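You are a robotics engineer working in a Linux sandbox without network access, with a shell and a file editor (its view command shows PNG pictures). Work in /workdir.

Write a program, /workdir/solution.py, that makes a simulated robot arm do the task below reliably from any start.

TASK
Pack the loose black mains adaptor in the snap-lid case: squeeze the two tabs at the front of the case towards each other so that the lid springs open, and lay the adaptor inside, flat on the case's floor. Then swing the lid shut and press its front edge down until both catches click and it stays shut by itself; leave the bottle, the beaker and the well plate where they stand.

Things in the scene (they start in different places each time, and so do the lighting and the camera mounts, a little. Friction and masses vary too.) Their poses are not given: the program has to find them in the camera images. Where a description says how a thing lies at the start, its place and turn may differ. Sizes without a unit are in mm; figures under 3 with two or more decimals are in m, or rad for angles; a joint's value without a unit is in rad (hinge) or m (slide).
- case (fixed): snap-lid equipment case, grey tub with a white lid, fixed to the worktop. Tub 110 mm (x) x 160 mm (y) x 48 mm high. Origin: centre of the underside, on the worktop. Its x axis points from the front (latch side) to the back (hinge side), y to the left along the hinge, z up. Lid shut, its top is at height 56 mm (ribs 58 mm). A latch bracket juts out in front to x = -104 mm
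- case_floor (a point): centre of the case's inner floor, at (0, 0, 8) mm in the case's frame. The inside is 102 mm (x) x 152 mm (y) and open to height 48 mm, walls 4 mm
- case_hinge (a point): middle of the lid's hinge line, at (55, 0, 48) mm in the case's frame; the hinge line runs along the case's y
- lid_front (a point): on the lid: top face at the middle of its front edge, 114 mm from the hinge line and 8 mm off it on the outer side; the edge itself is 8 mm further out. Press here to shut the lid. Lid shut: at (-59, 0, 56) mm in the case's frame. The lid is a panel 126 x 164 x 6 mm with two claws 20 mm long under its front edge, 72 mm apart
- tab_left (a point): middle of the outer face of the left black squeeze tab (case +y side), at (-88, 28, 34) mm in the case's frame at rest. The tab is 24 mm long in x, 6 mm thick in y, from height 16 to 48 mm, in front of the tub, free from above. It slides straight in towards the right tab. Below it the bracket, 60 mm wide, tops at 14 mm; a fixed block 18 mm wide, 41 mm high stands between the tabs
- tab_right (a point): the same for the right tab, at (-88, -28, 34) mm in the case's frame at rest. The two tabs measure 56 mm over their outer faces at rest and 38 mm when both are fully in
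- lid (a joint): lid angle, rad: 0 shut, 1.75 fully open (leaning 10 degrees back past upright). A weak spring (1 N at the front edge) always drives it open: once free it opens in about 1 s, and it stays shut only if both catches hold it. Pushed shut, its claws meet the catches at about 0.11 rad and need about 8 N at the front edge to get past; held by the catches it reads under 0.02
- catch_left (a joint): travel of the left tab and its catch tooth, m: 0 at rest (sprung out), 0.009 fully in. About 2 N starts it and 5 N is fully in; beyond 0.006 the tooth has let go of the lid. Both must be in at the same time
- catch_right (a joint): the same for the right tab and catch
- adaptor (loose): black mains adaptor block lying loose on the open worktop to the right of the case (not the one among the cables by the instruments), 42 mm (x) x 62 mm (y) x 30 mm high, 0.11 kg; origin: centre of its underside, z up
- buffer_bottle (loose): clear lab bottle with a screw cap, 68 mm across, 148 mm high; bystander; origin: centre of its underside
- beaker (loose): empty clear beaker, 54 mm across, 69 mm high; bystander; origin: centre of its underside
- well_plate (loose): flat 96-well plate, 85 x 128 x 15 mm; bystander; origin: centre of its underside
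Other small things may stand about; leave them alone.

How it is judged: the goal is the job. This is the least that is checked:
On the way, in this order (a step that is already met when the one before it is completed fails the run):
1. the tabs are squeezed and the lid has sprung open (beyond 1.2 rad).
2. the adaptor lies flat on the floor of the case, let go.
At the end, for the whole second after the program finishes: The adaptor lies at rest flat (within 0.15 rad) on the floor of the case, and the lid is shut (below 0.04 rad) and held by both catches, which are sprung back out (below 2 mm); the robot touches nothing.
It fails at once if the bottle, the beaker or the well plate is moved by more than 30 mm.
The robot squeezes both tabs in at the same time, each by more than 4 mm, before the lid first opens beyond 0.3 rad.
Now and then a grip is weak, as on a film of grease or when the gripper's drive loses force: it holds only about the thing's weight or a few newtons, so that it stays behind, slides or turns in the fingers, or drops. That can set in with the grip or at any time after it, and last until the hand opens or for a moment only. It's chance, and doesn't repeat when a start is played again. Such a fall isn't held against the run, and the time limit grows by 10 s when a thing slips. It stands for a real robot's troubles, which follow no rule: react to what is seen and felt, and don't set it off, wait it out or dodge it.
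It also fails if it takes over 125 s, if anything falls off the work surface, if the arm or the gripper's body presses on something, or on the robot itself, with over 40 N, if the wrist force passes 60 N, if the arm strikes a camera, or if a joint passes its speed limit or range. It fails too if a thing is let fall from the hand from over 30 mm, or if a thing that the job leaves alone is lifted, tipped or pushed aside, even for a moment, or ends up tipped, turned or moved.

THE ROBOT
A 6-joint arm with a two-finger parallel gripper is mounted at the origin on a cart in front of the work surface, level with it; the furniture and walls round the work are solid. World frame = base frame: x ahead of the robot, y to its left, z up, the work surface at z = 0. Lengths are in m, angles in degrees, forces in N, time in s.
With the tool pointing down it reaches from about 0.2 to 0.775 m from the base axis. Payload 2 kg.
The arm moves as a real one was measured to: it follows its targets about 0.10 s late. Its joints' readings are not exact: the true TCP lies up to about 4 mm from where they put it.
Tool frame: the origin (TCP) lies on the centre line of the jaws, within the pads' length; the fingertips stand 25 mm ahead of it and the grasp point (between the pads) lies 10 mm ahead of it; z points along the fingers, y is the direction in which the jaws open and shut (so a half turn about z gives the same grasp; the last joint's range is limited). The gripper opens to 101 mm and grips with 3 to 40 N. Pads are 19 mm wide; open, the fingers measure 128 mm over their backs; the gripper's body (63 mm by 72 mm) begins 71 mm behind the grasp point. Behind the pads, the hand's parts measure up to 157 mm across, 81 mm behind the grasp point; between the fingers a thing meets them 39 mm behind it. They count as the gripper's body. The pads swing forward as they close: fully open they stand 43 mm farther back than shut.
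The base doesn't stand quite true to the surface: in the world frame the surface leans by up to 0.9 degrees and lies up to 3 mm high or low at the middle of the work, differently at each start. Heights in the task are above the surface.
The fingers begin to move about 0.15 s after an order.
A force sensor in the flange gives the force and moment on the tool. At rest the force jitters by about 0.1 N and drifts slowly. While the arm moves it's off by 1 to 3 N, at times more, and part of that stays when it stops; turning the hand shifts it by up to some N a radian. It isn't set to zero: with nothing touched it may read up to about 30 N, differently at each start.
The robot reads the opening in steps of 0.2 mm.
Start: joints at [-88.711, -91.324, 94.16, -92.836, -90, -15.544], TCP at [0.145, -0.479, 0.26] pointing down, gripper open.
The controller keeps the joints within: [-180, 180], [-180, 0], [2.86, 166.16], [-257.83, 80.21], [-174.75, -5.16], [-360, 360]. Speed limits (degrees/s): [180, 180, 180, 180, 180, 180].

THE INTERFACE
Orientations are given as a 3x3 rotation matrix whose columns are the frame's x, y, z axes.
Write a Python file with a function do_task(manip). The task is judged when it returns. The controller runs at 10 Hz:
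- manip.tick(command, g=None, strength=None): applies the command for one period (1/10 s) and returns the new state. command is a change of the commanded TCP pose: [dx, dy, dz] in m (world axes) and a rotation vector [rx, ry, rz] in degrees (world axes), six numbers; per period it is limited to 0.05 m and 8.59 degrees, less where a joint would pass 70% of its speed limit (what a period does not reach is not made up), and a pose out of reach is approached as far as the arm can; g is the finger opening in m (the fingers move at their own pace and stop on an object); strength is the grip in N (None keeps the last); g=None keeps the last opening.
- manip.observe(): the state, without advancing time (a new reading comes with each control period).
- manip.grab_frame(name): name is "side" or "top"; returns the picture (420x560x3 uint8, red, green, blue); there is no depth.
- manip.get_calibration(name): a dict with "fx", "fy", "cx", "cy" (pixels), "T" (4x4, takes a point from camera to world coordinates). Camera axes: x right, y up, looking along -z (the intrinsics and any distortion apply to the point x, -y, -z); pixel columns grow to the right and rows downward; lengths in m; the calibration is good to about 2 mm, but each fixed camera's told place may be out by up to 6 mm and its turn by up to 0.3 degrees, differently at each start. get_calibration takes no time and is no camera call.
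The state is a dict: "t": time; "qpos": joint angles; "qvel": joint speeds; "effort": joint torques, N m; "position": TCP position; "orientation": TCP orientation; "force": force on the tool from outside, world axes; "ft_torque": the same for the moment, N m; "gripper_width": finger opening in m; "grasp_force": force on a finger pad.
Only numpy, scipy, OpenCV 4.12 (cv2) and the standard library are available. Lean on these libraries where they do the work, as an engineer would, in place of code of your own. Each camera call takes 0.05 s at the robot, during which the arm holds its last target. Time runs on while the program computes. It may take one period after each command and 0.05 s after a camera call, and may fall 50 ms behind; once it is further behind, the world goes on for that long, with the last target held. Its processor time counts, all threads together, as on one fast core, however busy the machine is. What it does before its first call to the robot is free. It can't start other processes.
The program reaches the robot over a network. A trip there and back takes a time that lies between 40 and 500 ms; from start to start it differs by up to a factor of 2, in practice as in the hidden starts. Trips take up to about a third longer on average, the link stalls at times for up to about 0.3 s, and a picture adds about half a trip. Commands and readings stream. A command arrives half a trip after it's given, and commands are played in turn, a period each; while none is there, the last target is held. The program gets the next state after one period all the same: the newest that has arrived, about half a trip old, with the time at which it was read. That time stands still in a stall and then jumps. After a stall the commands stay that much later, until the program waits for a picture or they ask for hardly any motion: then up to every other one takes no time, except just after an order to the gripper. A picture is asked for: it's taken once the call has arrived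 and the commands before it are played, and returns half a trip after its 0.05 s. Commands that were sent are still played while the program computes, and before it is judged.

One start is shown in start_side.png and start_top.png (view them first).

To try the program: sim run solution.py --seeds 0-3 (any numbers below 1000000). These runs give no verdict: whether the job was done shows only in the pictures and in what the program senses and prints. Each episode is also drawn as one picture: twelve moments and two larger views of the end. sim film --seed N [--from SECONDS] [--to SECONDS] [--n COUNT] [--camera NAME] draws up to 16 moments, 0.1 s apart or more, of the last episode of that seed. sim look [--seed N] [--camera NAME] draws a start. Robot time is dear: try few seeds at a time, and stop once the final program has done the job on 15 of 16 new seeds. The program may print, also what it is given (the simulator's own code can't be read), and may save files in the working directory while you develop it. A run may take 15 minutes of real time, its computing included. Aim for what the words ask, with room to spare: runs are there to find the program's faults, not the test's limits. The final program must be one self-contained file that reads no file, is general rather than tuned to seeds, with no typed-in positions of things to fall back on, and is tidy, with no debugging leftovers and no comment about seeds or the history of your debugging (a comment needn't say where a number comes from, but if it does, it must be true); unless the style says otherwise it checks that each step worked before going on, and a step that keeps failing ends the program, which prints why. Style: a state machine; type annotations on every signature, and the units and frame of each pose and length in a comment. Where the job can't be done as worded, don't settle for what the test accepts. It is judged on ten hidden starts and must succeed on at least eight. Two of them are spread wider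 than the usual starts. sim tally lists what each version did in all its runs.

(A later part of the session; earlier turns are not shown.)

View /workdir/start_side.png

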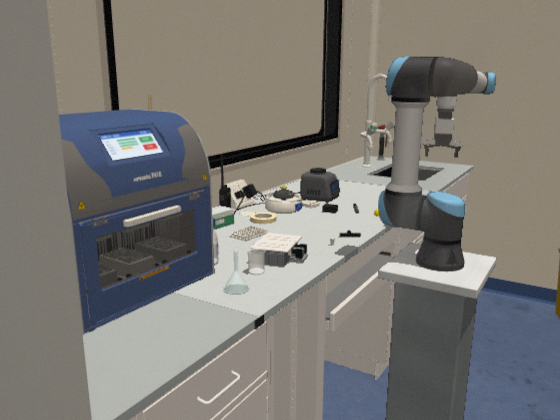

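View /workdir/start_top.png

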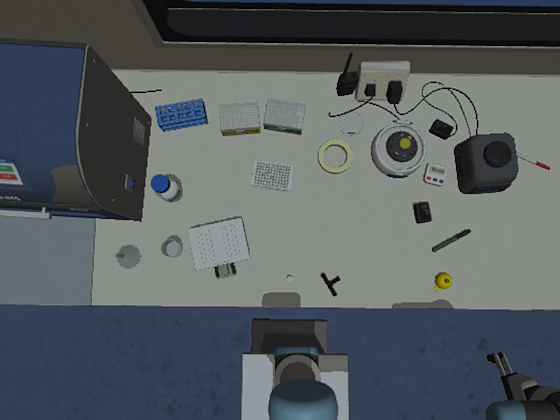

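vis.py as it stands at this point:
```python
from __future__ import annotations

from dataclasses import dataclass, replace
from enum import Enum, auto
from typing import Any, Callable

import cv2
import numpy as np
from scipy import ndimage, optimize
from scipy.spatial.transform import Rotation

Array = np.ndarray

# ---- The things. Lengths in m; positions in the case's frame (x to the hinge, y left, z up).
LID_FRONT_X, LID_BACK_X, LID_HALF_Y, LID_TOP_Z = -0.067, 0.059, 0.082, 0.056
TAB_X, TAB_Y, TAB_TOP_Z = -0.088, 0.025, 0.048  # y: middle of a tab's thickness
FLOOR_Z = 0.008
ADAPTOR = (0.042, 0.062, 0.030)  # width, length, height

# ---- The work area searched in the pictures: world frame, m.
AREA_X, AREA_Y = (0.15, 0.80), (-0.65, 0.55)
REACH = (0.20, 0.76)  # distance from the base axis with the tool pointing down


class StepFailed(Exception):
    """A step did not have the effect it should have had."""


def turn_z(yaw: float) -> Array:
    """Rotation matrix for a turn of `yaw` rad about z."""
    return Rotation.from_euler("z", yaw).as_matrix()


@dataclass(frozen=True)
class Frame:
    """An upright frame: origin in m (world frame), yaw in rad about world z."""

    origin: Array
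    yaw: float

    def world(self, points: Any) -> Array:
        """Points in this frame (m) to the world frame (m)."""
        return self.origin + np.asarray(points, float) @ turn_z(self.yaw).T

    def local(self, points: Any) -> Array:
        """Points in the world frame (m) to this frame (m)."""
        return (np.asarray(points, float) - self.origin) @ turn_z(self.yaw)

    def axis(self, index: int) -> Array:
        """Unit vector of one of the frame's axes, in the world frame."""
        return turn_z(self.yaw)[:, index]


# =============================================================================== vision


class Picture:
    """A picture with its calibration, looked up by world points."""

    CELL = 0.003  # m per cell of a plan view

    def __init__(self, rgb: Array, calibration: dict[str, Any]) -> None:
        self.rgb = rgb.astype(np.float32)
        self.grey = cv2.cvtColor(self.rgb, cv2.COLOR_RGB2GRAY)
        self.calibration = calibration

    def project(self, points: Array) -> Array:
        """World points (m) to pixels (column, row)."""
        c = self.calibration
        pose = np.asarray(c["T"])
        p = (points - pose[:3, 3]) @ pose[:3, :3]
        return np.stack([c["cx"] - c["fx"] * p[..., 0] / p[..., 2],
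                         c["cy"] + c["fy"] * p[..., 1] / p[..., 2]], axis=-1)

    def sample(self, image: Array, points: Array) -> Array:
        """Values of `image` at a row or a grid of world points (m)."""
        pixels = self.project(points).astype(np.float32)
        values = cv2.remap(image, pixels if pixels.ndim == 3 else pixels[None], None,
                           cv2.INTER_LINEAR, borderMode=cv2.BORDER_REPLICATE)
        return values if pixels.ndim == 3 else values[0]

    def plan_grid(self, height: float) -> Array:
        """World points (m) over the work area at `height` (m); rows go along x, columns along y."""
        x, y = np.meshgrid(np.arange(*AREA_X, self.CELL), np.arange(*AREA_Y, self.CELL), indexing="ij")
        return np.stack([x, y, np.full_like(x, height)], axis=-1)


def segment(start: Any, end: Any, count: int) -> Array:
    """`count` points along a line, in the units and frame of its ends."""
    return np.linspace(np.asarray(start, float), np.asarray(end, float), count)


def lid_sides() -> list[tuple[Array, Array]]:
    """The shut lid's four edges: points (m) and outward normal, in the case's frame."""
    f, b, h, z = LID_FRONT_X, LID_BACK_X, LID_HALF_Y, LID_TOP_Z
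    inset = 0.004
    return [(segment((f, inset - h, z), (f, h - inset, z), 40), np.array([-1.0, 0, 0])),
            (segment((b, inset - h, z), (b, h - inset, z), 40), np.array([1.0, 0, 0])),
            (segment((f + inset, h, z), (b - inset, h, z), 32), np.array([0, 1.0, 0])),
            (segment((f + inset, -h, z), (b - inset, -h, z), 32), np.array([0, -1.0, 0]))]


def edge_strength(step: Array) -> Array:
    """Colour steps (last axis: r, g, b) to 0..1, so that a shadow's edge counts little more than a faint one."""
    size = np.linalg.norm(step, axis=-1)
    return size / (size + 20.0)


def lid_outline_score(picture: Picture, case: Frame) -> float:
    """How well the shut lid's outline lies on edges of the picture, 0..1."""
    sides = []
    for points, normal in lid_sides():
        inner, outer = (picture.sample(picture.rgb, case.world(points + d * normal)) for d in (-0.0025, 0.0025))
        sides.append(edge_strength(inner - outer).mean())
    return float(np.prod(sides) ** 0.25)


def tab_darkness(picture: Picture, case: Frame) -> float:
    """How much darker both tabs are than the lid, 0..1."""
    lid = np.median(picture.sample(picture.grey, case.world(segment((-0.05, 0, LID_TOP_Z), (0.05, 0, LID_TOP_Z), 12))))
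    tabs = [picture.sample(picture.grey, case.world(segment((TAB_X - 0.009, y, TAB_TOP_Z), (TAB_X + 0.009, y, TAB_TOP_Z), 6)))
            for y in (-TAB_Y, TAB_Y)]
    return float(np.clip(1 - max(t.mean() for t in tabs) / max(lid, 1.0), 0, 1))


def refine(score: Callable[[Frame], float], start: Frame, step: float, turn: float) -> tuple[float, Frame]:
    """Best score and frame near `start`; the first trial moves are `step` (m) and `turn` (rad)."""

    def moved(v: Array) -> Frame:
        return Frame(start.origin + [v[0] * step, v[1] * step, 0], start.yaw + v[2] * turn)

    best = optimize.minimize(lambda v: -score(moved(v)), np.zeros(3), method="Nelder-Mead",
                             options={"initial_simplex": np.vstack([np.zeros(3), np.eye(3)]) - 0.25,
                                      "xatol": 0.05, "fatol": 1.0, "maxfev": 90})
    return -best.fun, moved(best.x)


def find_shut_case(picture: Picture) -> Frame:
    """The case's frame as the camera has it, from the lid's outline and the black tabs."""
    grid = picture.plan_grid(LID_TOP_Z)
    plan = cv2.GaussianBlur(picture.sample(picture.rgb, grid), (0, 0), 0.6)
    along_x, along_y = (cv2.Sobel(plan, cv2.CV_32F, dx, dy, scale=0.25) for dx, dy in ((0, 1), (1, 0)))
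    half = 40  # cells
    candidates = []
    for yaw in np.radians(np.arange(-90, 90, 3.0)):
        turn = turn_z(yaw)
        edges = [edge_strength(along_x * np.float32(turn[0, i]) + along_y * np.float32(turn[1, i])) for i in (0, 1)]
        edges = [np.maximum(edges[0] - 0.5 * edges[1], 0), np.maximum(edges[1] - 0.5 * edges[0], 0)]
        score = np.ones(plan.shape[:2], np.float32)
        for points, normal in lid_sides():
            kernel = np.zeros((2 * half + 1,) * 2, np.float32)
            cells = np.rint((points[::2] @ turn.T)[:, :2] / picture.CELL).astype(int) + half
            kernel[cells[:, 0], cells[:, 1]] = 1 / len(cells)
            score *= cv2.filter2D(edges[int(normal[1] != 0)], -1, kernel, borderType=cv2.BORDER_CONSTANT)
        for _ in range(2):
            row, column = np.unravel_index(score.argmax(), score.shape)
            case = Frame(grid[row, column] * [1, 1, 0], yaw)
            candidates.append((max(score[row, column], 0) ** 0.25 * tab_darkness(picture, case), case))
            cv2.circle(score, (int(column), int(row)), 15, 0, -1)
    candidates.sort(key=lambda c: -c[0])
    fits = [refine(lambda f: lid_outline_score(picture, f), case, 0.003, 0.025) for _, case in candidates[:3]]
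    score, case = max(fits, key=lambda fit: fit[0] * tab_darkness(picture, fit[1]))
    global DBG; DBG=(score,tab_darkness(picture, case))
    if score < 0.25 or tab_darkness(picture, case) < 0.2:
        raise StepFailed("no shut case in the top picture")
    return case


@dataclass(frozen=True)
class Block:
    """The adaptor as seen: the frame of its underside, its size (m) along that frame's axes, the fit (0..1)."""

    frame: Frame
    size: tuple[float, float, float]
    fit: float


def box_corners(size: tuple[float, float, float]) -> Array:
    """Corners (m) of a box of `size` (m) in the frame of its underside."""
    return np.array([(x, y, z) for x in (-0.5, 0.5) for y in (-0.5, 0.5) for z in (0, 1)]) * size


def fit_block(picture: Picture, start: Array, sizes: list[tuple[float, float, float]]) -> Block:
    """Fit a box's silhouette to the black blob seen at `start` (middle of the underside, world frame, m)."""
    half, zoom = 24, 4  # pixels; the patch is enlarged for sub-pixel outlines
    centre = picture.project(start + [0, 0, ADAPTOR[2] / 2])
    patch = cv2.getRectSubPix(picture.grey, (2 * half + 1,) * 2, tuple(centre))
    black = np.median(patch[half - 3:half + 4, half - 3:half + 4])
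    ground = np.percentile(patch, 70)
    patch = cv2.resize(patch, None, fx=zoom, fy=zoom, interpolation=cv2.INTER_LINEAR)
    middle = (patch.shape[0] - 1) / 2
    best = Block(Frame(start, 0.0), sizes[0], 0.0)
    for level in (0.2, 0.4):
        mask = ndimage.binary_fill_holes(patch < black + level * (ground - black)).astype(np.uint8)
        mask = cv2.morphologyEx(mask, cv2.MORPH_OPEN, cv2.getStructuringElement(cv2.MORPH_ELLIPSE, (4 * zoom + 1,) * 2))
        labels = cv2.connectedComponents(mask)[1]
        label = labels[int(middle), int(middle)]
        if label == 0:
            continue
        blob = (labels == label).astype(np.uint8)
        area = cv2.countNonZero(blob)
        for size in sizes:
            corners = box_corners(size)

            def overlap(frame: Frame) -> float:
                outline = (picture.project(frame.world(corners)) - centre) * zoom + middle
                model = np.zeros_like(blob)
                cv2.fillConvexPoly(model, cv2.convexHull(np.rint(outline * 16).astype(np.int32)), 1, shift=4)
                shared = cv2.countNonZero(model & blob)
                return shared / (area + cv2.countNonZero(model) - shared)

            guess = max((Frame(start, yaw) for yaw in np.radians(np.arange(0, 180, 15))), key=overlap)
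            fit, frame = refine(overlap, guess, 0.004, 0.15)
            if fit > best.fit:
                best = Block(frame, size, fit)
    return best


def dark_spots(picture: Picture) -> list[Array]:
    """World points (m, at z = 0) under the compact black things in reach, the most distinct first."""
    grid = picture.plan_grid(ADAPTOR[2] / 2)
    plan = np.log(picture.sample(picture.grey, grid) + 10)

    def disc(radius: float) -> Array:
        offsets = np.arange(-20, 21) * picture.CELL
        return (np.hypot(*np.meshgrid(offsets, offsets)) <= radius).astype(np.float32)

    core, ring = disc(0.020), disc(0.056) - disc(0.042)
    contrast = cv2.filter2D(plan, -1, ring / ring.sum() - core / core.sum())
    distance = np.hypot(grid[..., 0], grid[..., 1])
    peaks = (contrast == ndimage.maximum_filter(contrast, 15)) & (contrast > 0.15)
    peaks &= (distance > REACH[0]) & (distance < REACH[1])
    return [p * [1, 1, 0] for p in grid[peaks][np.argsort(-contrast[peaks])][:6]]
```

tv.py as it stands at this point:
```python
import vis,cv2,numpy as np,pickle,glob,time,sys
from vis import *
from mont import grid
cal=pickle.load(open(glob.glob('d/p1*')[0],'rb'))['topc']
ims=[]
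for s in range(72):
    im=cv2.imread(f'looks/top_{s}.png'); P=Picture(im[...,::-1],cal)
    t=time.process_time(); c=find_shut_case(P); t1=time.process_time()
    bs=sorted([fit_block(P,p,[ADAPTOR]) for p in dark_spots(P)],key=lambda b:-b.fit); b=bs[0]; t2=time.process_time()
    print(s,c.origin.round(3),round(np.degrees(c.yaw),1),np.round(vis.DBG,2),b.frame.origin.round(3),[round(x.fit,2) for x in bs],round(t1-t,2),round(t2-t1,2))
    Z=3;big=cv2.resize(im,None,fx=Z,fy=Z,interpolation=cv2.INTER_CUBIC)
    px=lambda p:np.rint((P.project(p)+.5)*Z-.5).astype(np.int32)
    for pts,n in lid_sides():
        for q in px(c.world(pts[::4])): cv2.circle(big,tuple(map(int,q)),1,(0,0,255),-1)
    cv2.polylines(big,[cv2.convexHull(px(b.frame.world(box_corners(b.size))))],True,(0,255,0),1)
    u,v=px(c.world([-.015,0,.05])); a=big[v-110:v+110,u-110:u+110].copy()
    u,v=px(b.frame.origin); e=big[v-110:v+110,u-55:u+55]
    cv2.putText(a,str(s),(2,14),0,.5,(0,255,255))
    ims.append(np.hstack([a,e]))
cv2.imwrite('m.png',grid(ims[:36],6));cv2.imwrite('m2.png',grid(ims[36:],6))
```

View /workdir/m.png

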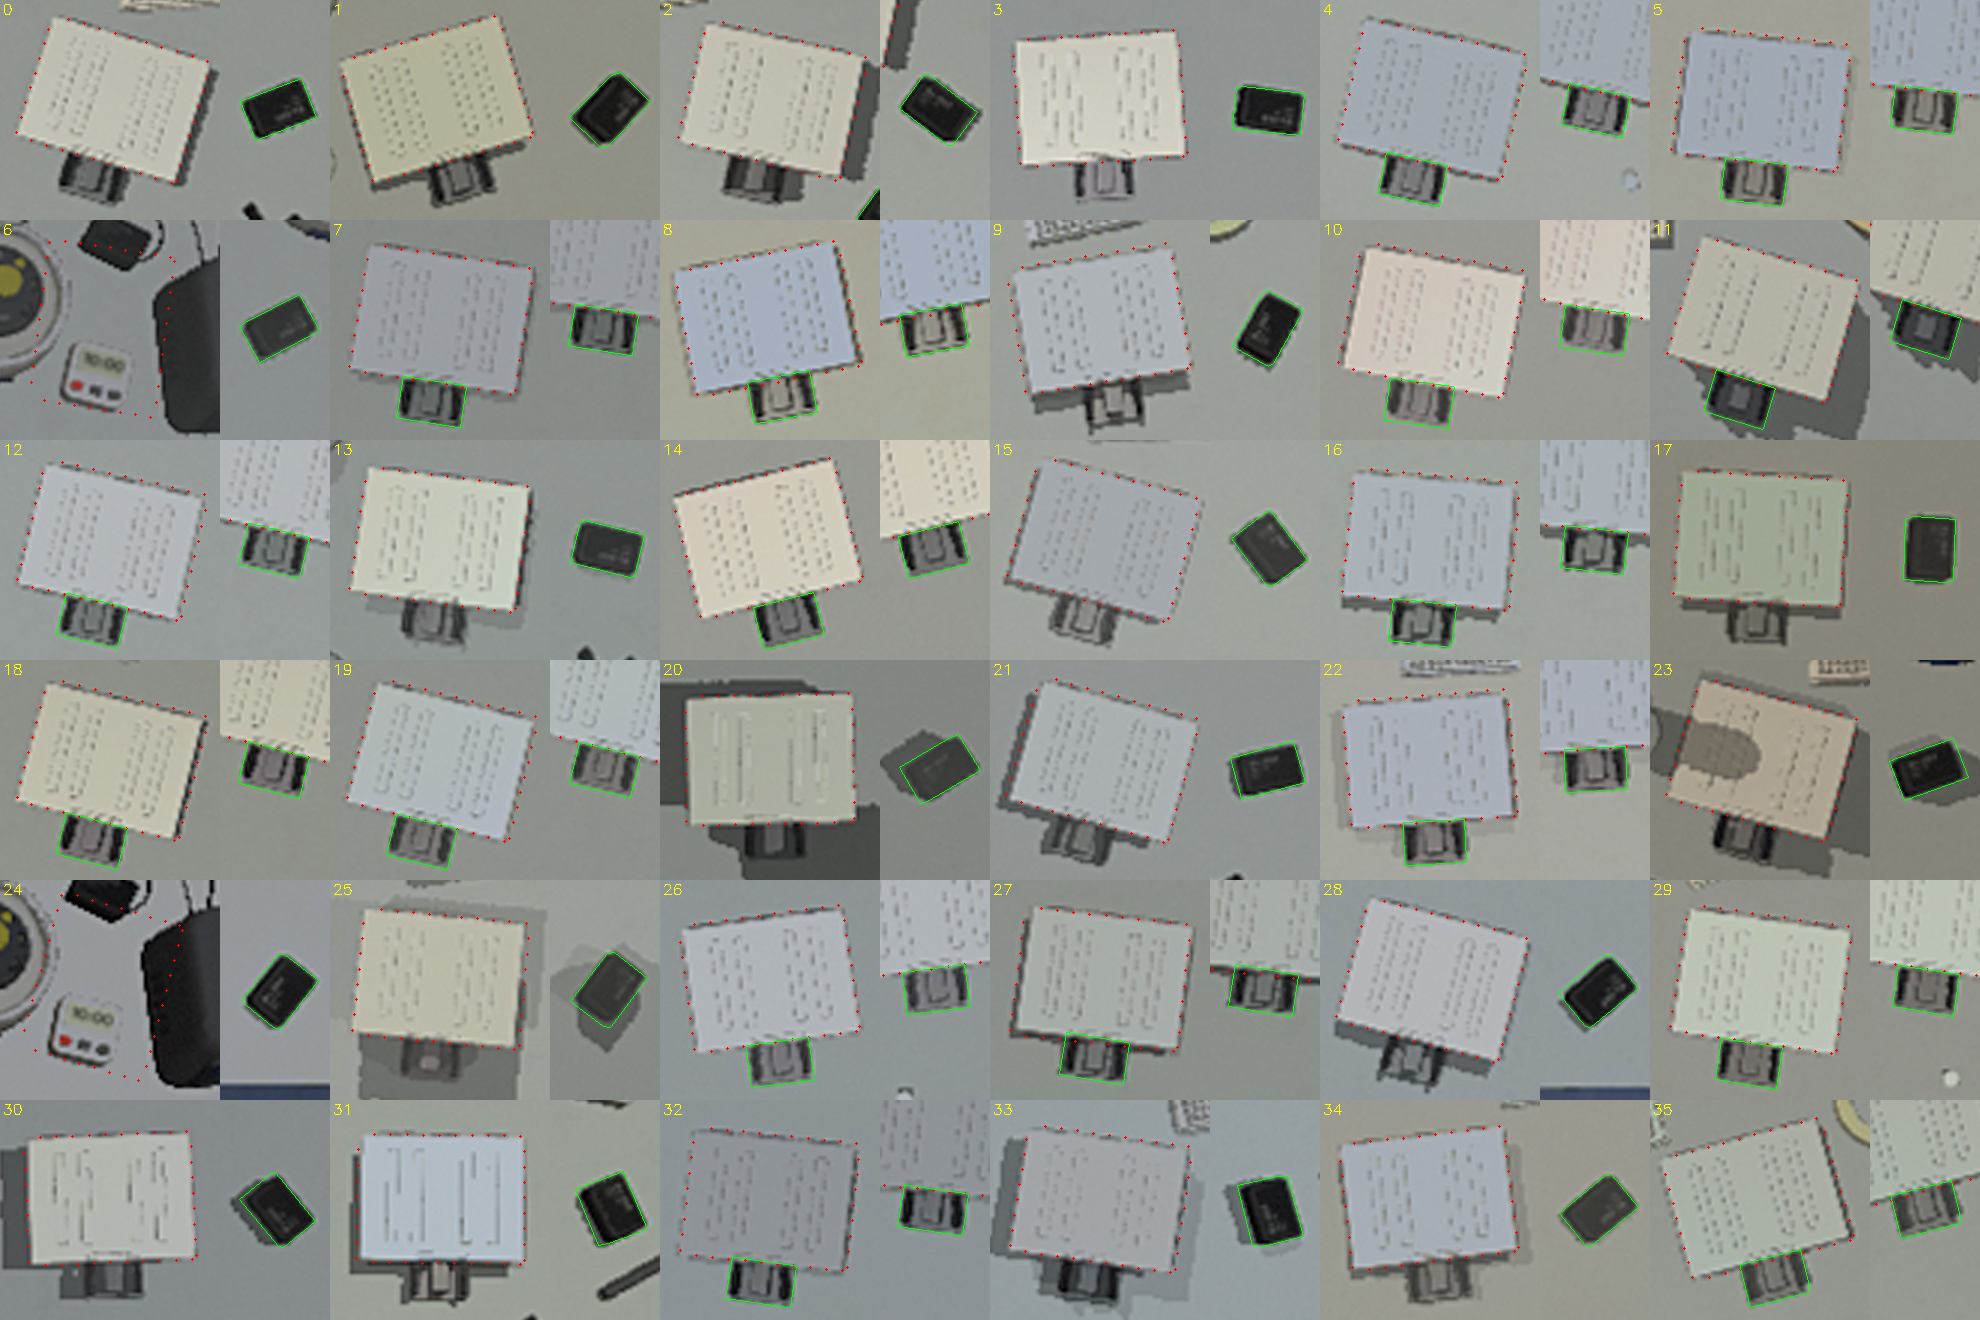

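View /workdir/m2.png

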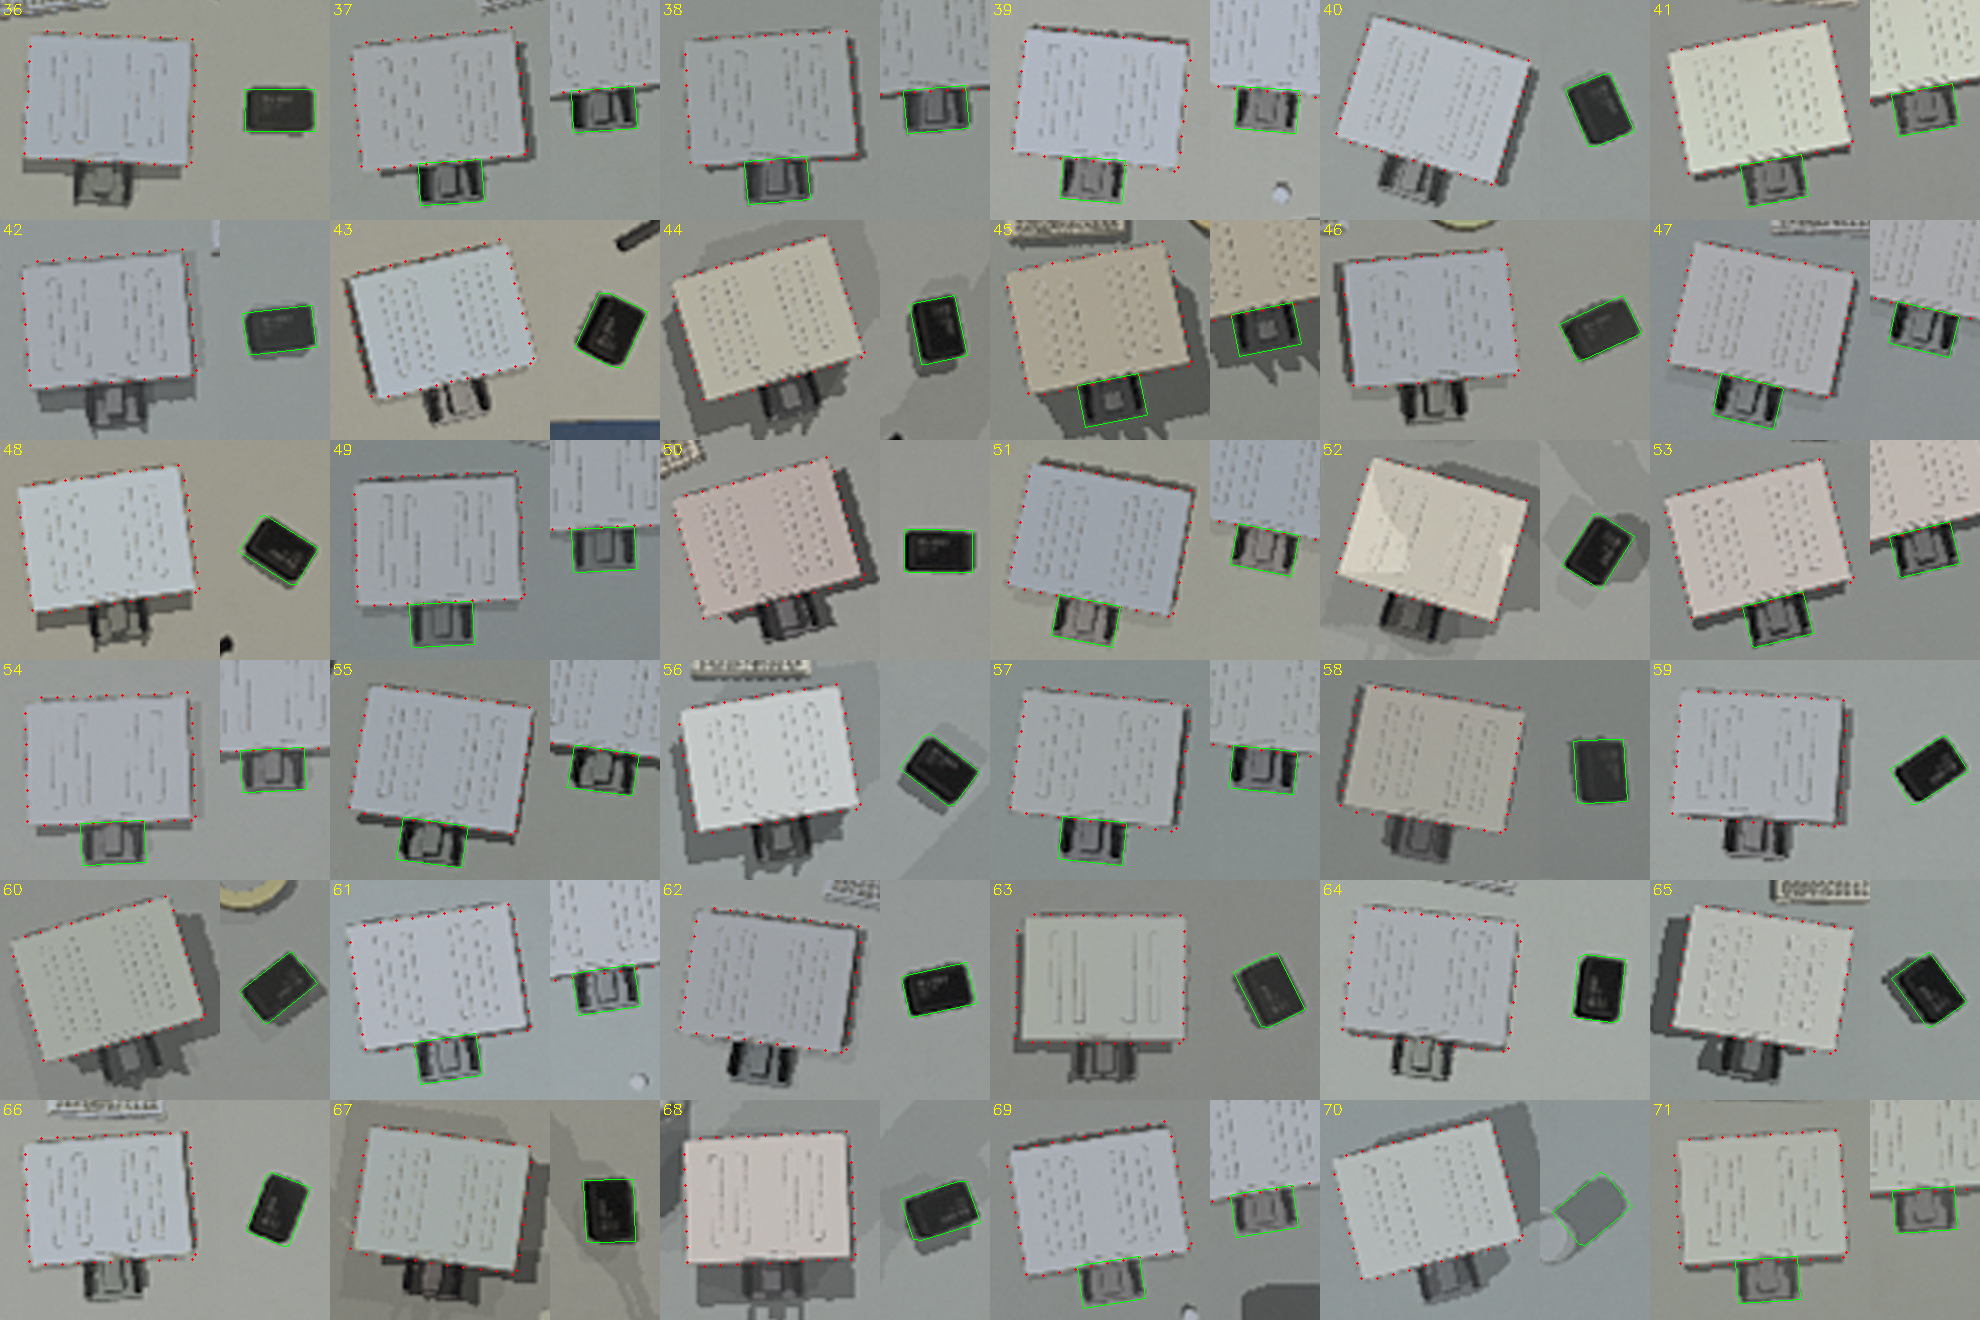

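```bash
cd /workdir; python3 - <<'E'
s=open('vis.py').read()
a=s.index('def find_shut_case'); b=s.index('@dataclass(frozen=True)\nclass Block')
s=s[:a]+'''def find_shut_case(picture: Picture) -> Frame:
    """The case's frame as the camera has it: a plain lid-sized rectangle with two black tabs in front."""
    grid = picture.plan_grid(LID_TOP_Z)
    plan = cv2.GaussianBlur(picture.sample(picture.rgb, grid), (0, 0), 0.6)
    along_x, along_y = (cv2.Sobel(plan, cv2.CV_32F, dx, dy, scale=0.25) for dx, dy in ((0, 1), (1, 0)))
    xx, xy, yy = ((a * b).sum(axis=-1) for a, b in ((along_x, along_x), (along_x, along_y), (along_y, along_y)))
    grey = plan.mean(axis=-1)
    brightness = cv2.blur(grey, (33, 33))
    plainness = np.exp(-cv2.blur(np.abs(grey - cv2.blur(grey, (9, 9))), (33, 33)) / 12)
    margin = 40  # cells

    def mean_along(image: Array, points: Array, yaw: float) -> Array:
        """For every cell as the case's origin, the mean of `image` at `points` (m, case's frame)."""
        padded = np.pad(image, margin)
        cells = np.rint((points @ turn_z(yaw).T)[:, :2] / picture.CELL).astype(int) + margin
        return sum(padded[r:r + image.shape[0], c:c + image.shape[1]] for r, c in cells) / len(cells)

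    def edges_across(direction: float) -> Array:
        c, s = float(np.cos(direction)), float(np.sin(direction))
        return edge_strength(np.sqrt(np.maximum(c * c * xx + 2 * c * s * xy + s * s * yy, 0)))

    candidates = []
    for yaw in np.radians(np.arange(-60, 61, 3.0)):
        edges = [edges_across(yaw), edges_across(yaw + np.pi / 2)]
        edges = [np.maximum(edges[i] - 0.5 * edges[1 - i], 0) for i in (0, 1)]
        outline = np.prod([mean_along(edges[int(normal[1] != 0)], points[::3], yaw)
                           for points, normal in lid_sides()], axis=0) ** 0.25
        tabs = np.maximum(*(mean_along(grey, points[::2], yaw) for points in tab_tops()))
        score = outline * plainness * np.clip(1 - tabs / (brightness + 1), 0, 1)
        best = np.unravel_index(score.argmax(), score.shape)
        candidates.append((score[best], Frame(grid[best] * [1, 1, 0], yaw)))
    candidates.sort(key=lambda c: -c[0])
    global DBG; DBG=(candidates[0][0], max([c[0] for c in candidates if np.linalg.norm(c[1].origin-candidates[0][1].origin)>0.05]+[0]))
    score, case = max((refine(lambda f: lid_outline_score(picture, f), case, 0.003, 0.025)
                       for _, case in candidates[:2]), key=lambda fit: fit[0])
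    DBG+=(score,)
    if score < 0.3:
        raise StepFailed("no shut case in the top picture")
    return case


'''+s[b:]
a=s.index('def edge_strength'); b=s.index('def lid_outline_score')
s=s[:a]+'''def tab_tops() -> list[Array]:
    """Points (m, case's frame) along the top of each tab."""
    return [segment((TAB_X - 0.008, y, TAB_TOP_Z), (TAB_X + 0.008, y, TAB_TOP_Z), 5) for y in (-TAB_Y, TAB_Y)]


def edge_strength(step: Array) -> Array:
    """Colour steps to 0..1, so that a shadow's hard edge counts little more than a faint one."""
    return step / (step + 20.0)


'''+s[b:]
s=s.replace("edge_strength(inner - outer).mean()","edge_strength(np.linalg.norm(inner - outer, axis=-1)).mean()")
a=s.index('def tab_darkness'); b=s.index('def refine')
s=s[:a]+s[b:]
s=s.replace('''    return [p * [1, 1, 0] for p in grid[peaks][np.argsort(-contrast[peaks])][:6]]''','''    return [(p * [1, 1, 0],c) for p,c in zip(grid[peaks][np.argsort(-contrast[peaks])][:6],np.sort(contrast[peaks])[::-1])]''')
open('vis.py','w').write(s)
t=open('tv.py').read()
t=t.replace("bs=sorted([fit_block(P,p,[ADAPTOR]) for p in dark_spots(P)],key=lambda b:-b.fit); b=bs[0]","sp=[(p,k) for p,k in dark_spots(P) if c.local(p)[1]<-0.06]; bs=[fit_block(P,p,[ADAPTOR]) for p,k in sp]; b=max(bs,key=lambda b:b.fit)")
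t=t.replace("[round(x.fit,2) for x in bs]","[f'{x.fit:.2f}/{k:.2f}' for x,(p,k) in zip(bs,sp)]")
open('tv.py','w').write(t)
E
OMP_NUM_THREADS=1 python3 tv.py
```

```bash
cd /workdir; cat > exp1_body.py <<'E'

import pickle,time
class A:
    def __init__(s,m):
        s.m=m; s.s=m.observe(); s.p=s.s['position'].copy(); s.R=Rotation.from_matrix(s.s['orientation']); s.log=[]; s.tag=''
    def step(s,p=None,R=None,g=None,st=None):
        p=s.p if p is None else p; R=s.R if R is None else R
        s.s=s.m.tick(list(p-s.p)+list((R*s.R.inv()).as_rotvec(degrees=True)),g,st); s.p=p.copy(); s.R=R
        s.log.append(dict(s.s,cmd=s.p.copy(),tag=s.tag,g=g))
    def move(s,p,R=None,v=.3):
        R=s.R if R is None else R; p0=s.p.copy(); R0=s.R; rv=(R*R0.inv()).as_rotvec()
        n=max(2,int(np.ceil(15*max(np.linalg.norm(p-p0)/v,np.linalg.norm(rv)/1.2))))
        for i in range(1,n+1):
            u=i/n;u=u*u*(3-2*u); s.step(p0+u*(p-p0),Rotation.from_rotvec(u*rv)*R0)
    def wait(s,n,**k):
        for i in range(n): s.step(**k)
    def probe(s,d,dist,v,th=4):
        s.wait(8); f0=s.s['force'].copy()
        for i in range(int(dist/v*10)):
            s.step(s.p+d*v/10)
            if -(s.s['force']-f0)@d>th: break
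        s.wait(8)
def down(yaw): return Rotation.from_euler('z',yaw)*Rotation.from_euler('x',np.pi)
def do_task(m):
    a=A(m)
    c=find_shut_case(Picture(m.grab_frame('top'),m.get_calibration('top'))); print(c,m.observe()['t'])
    try:
        a.tag='go'; a.step(g=0.0,st=10); a.move(c.world([-.045,0,.2]),down(c.yaw)); a.move(c.world([-.045,0,.056+.025+.012]))
        Z=np.array([0,0,1.])
        a.tag='z0'; a.probe(-Z,.03,.004); z=a.p.copy()
        a.tag='up'; a.move(z+Z*.004)
        for w in (.042,.06,.08):
            a.tag='g'; a.wait(8,g=w)
            a.tag=f'z{w}'; a.probe(-Z,.03,.005); a.move(a.p+Z*.003)
        a.tag='up'; a.move(z+Z*.02); a.wait(12,g=0.)
        a.move(c.world([-.095,-.06,z[2]+.02])); a.move(c.world([-.095,-.06,z[2]-.015]))
        a.tag='x'; a.probe(c.axis(0),.04,.005); a.tag='b'; a.move(a.p-c.axis(0)*.01); a.move(a.p+Z*.05)
    finally:
        pickle.dump((c.origin,c.yaw,a.log),open('d/e1.pkl','wb'))
E
cat vis.py exp1_body.py > exp1.py; sim run exp1.py --seeds 0
cat > show.py <<'E'
import pickle,sys,numpy as np
from vis import Frame
np.set_printoptions(suppress=True,linewidth=200,precision=1)
o,y,L=pickle.load(open(sys.argv[1],'rb')); c=Frame(o,y); f0=L[0]['force']; Rz=np.array([c.axis(i) for i in range(3)])
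for i,l in enumerate(L):
    if len(sys.argv)>2 and l['tag'] not in sys.argv[2:]: continue
    print(i,l['tag'],'%.2f'%l['t'],c.local(l['cmd'])*1e3,c.local(l['position'])*1e3,Rz@(l['force']-f0),'%.1f %.1f'%(l['gripper_width']*1e3,l['grasp_force']))
E
python3 show.py d/e1.pkl | cut -c1-110
```

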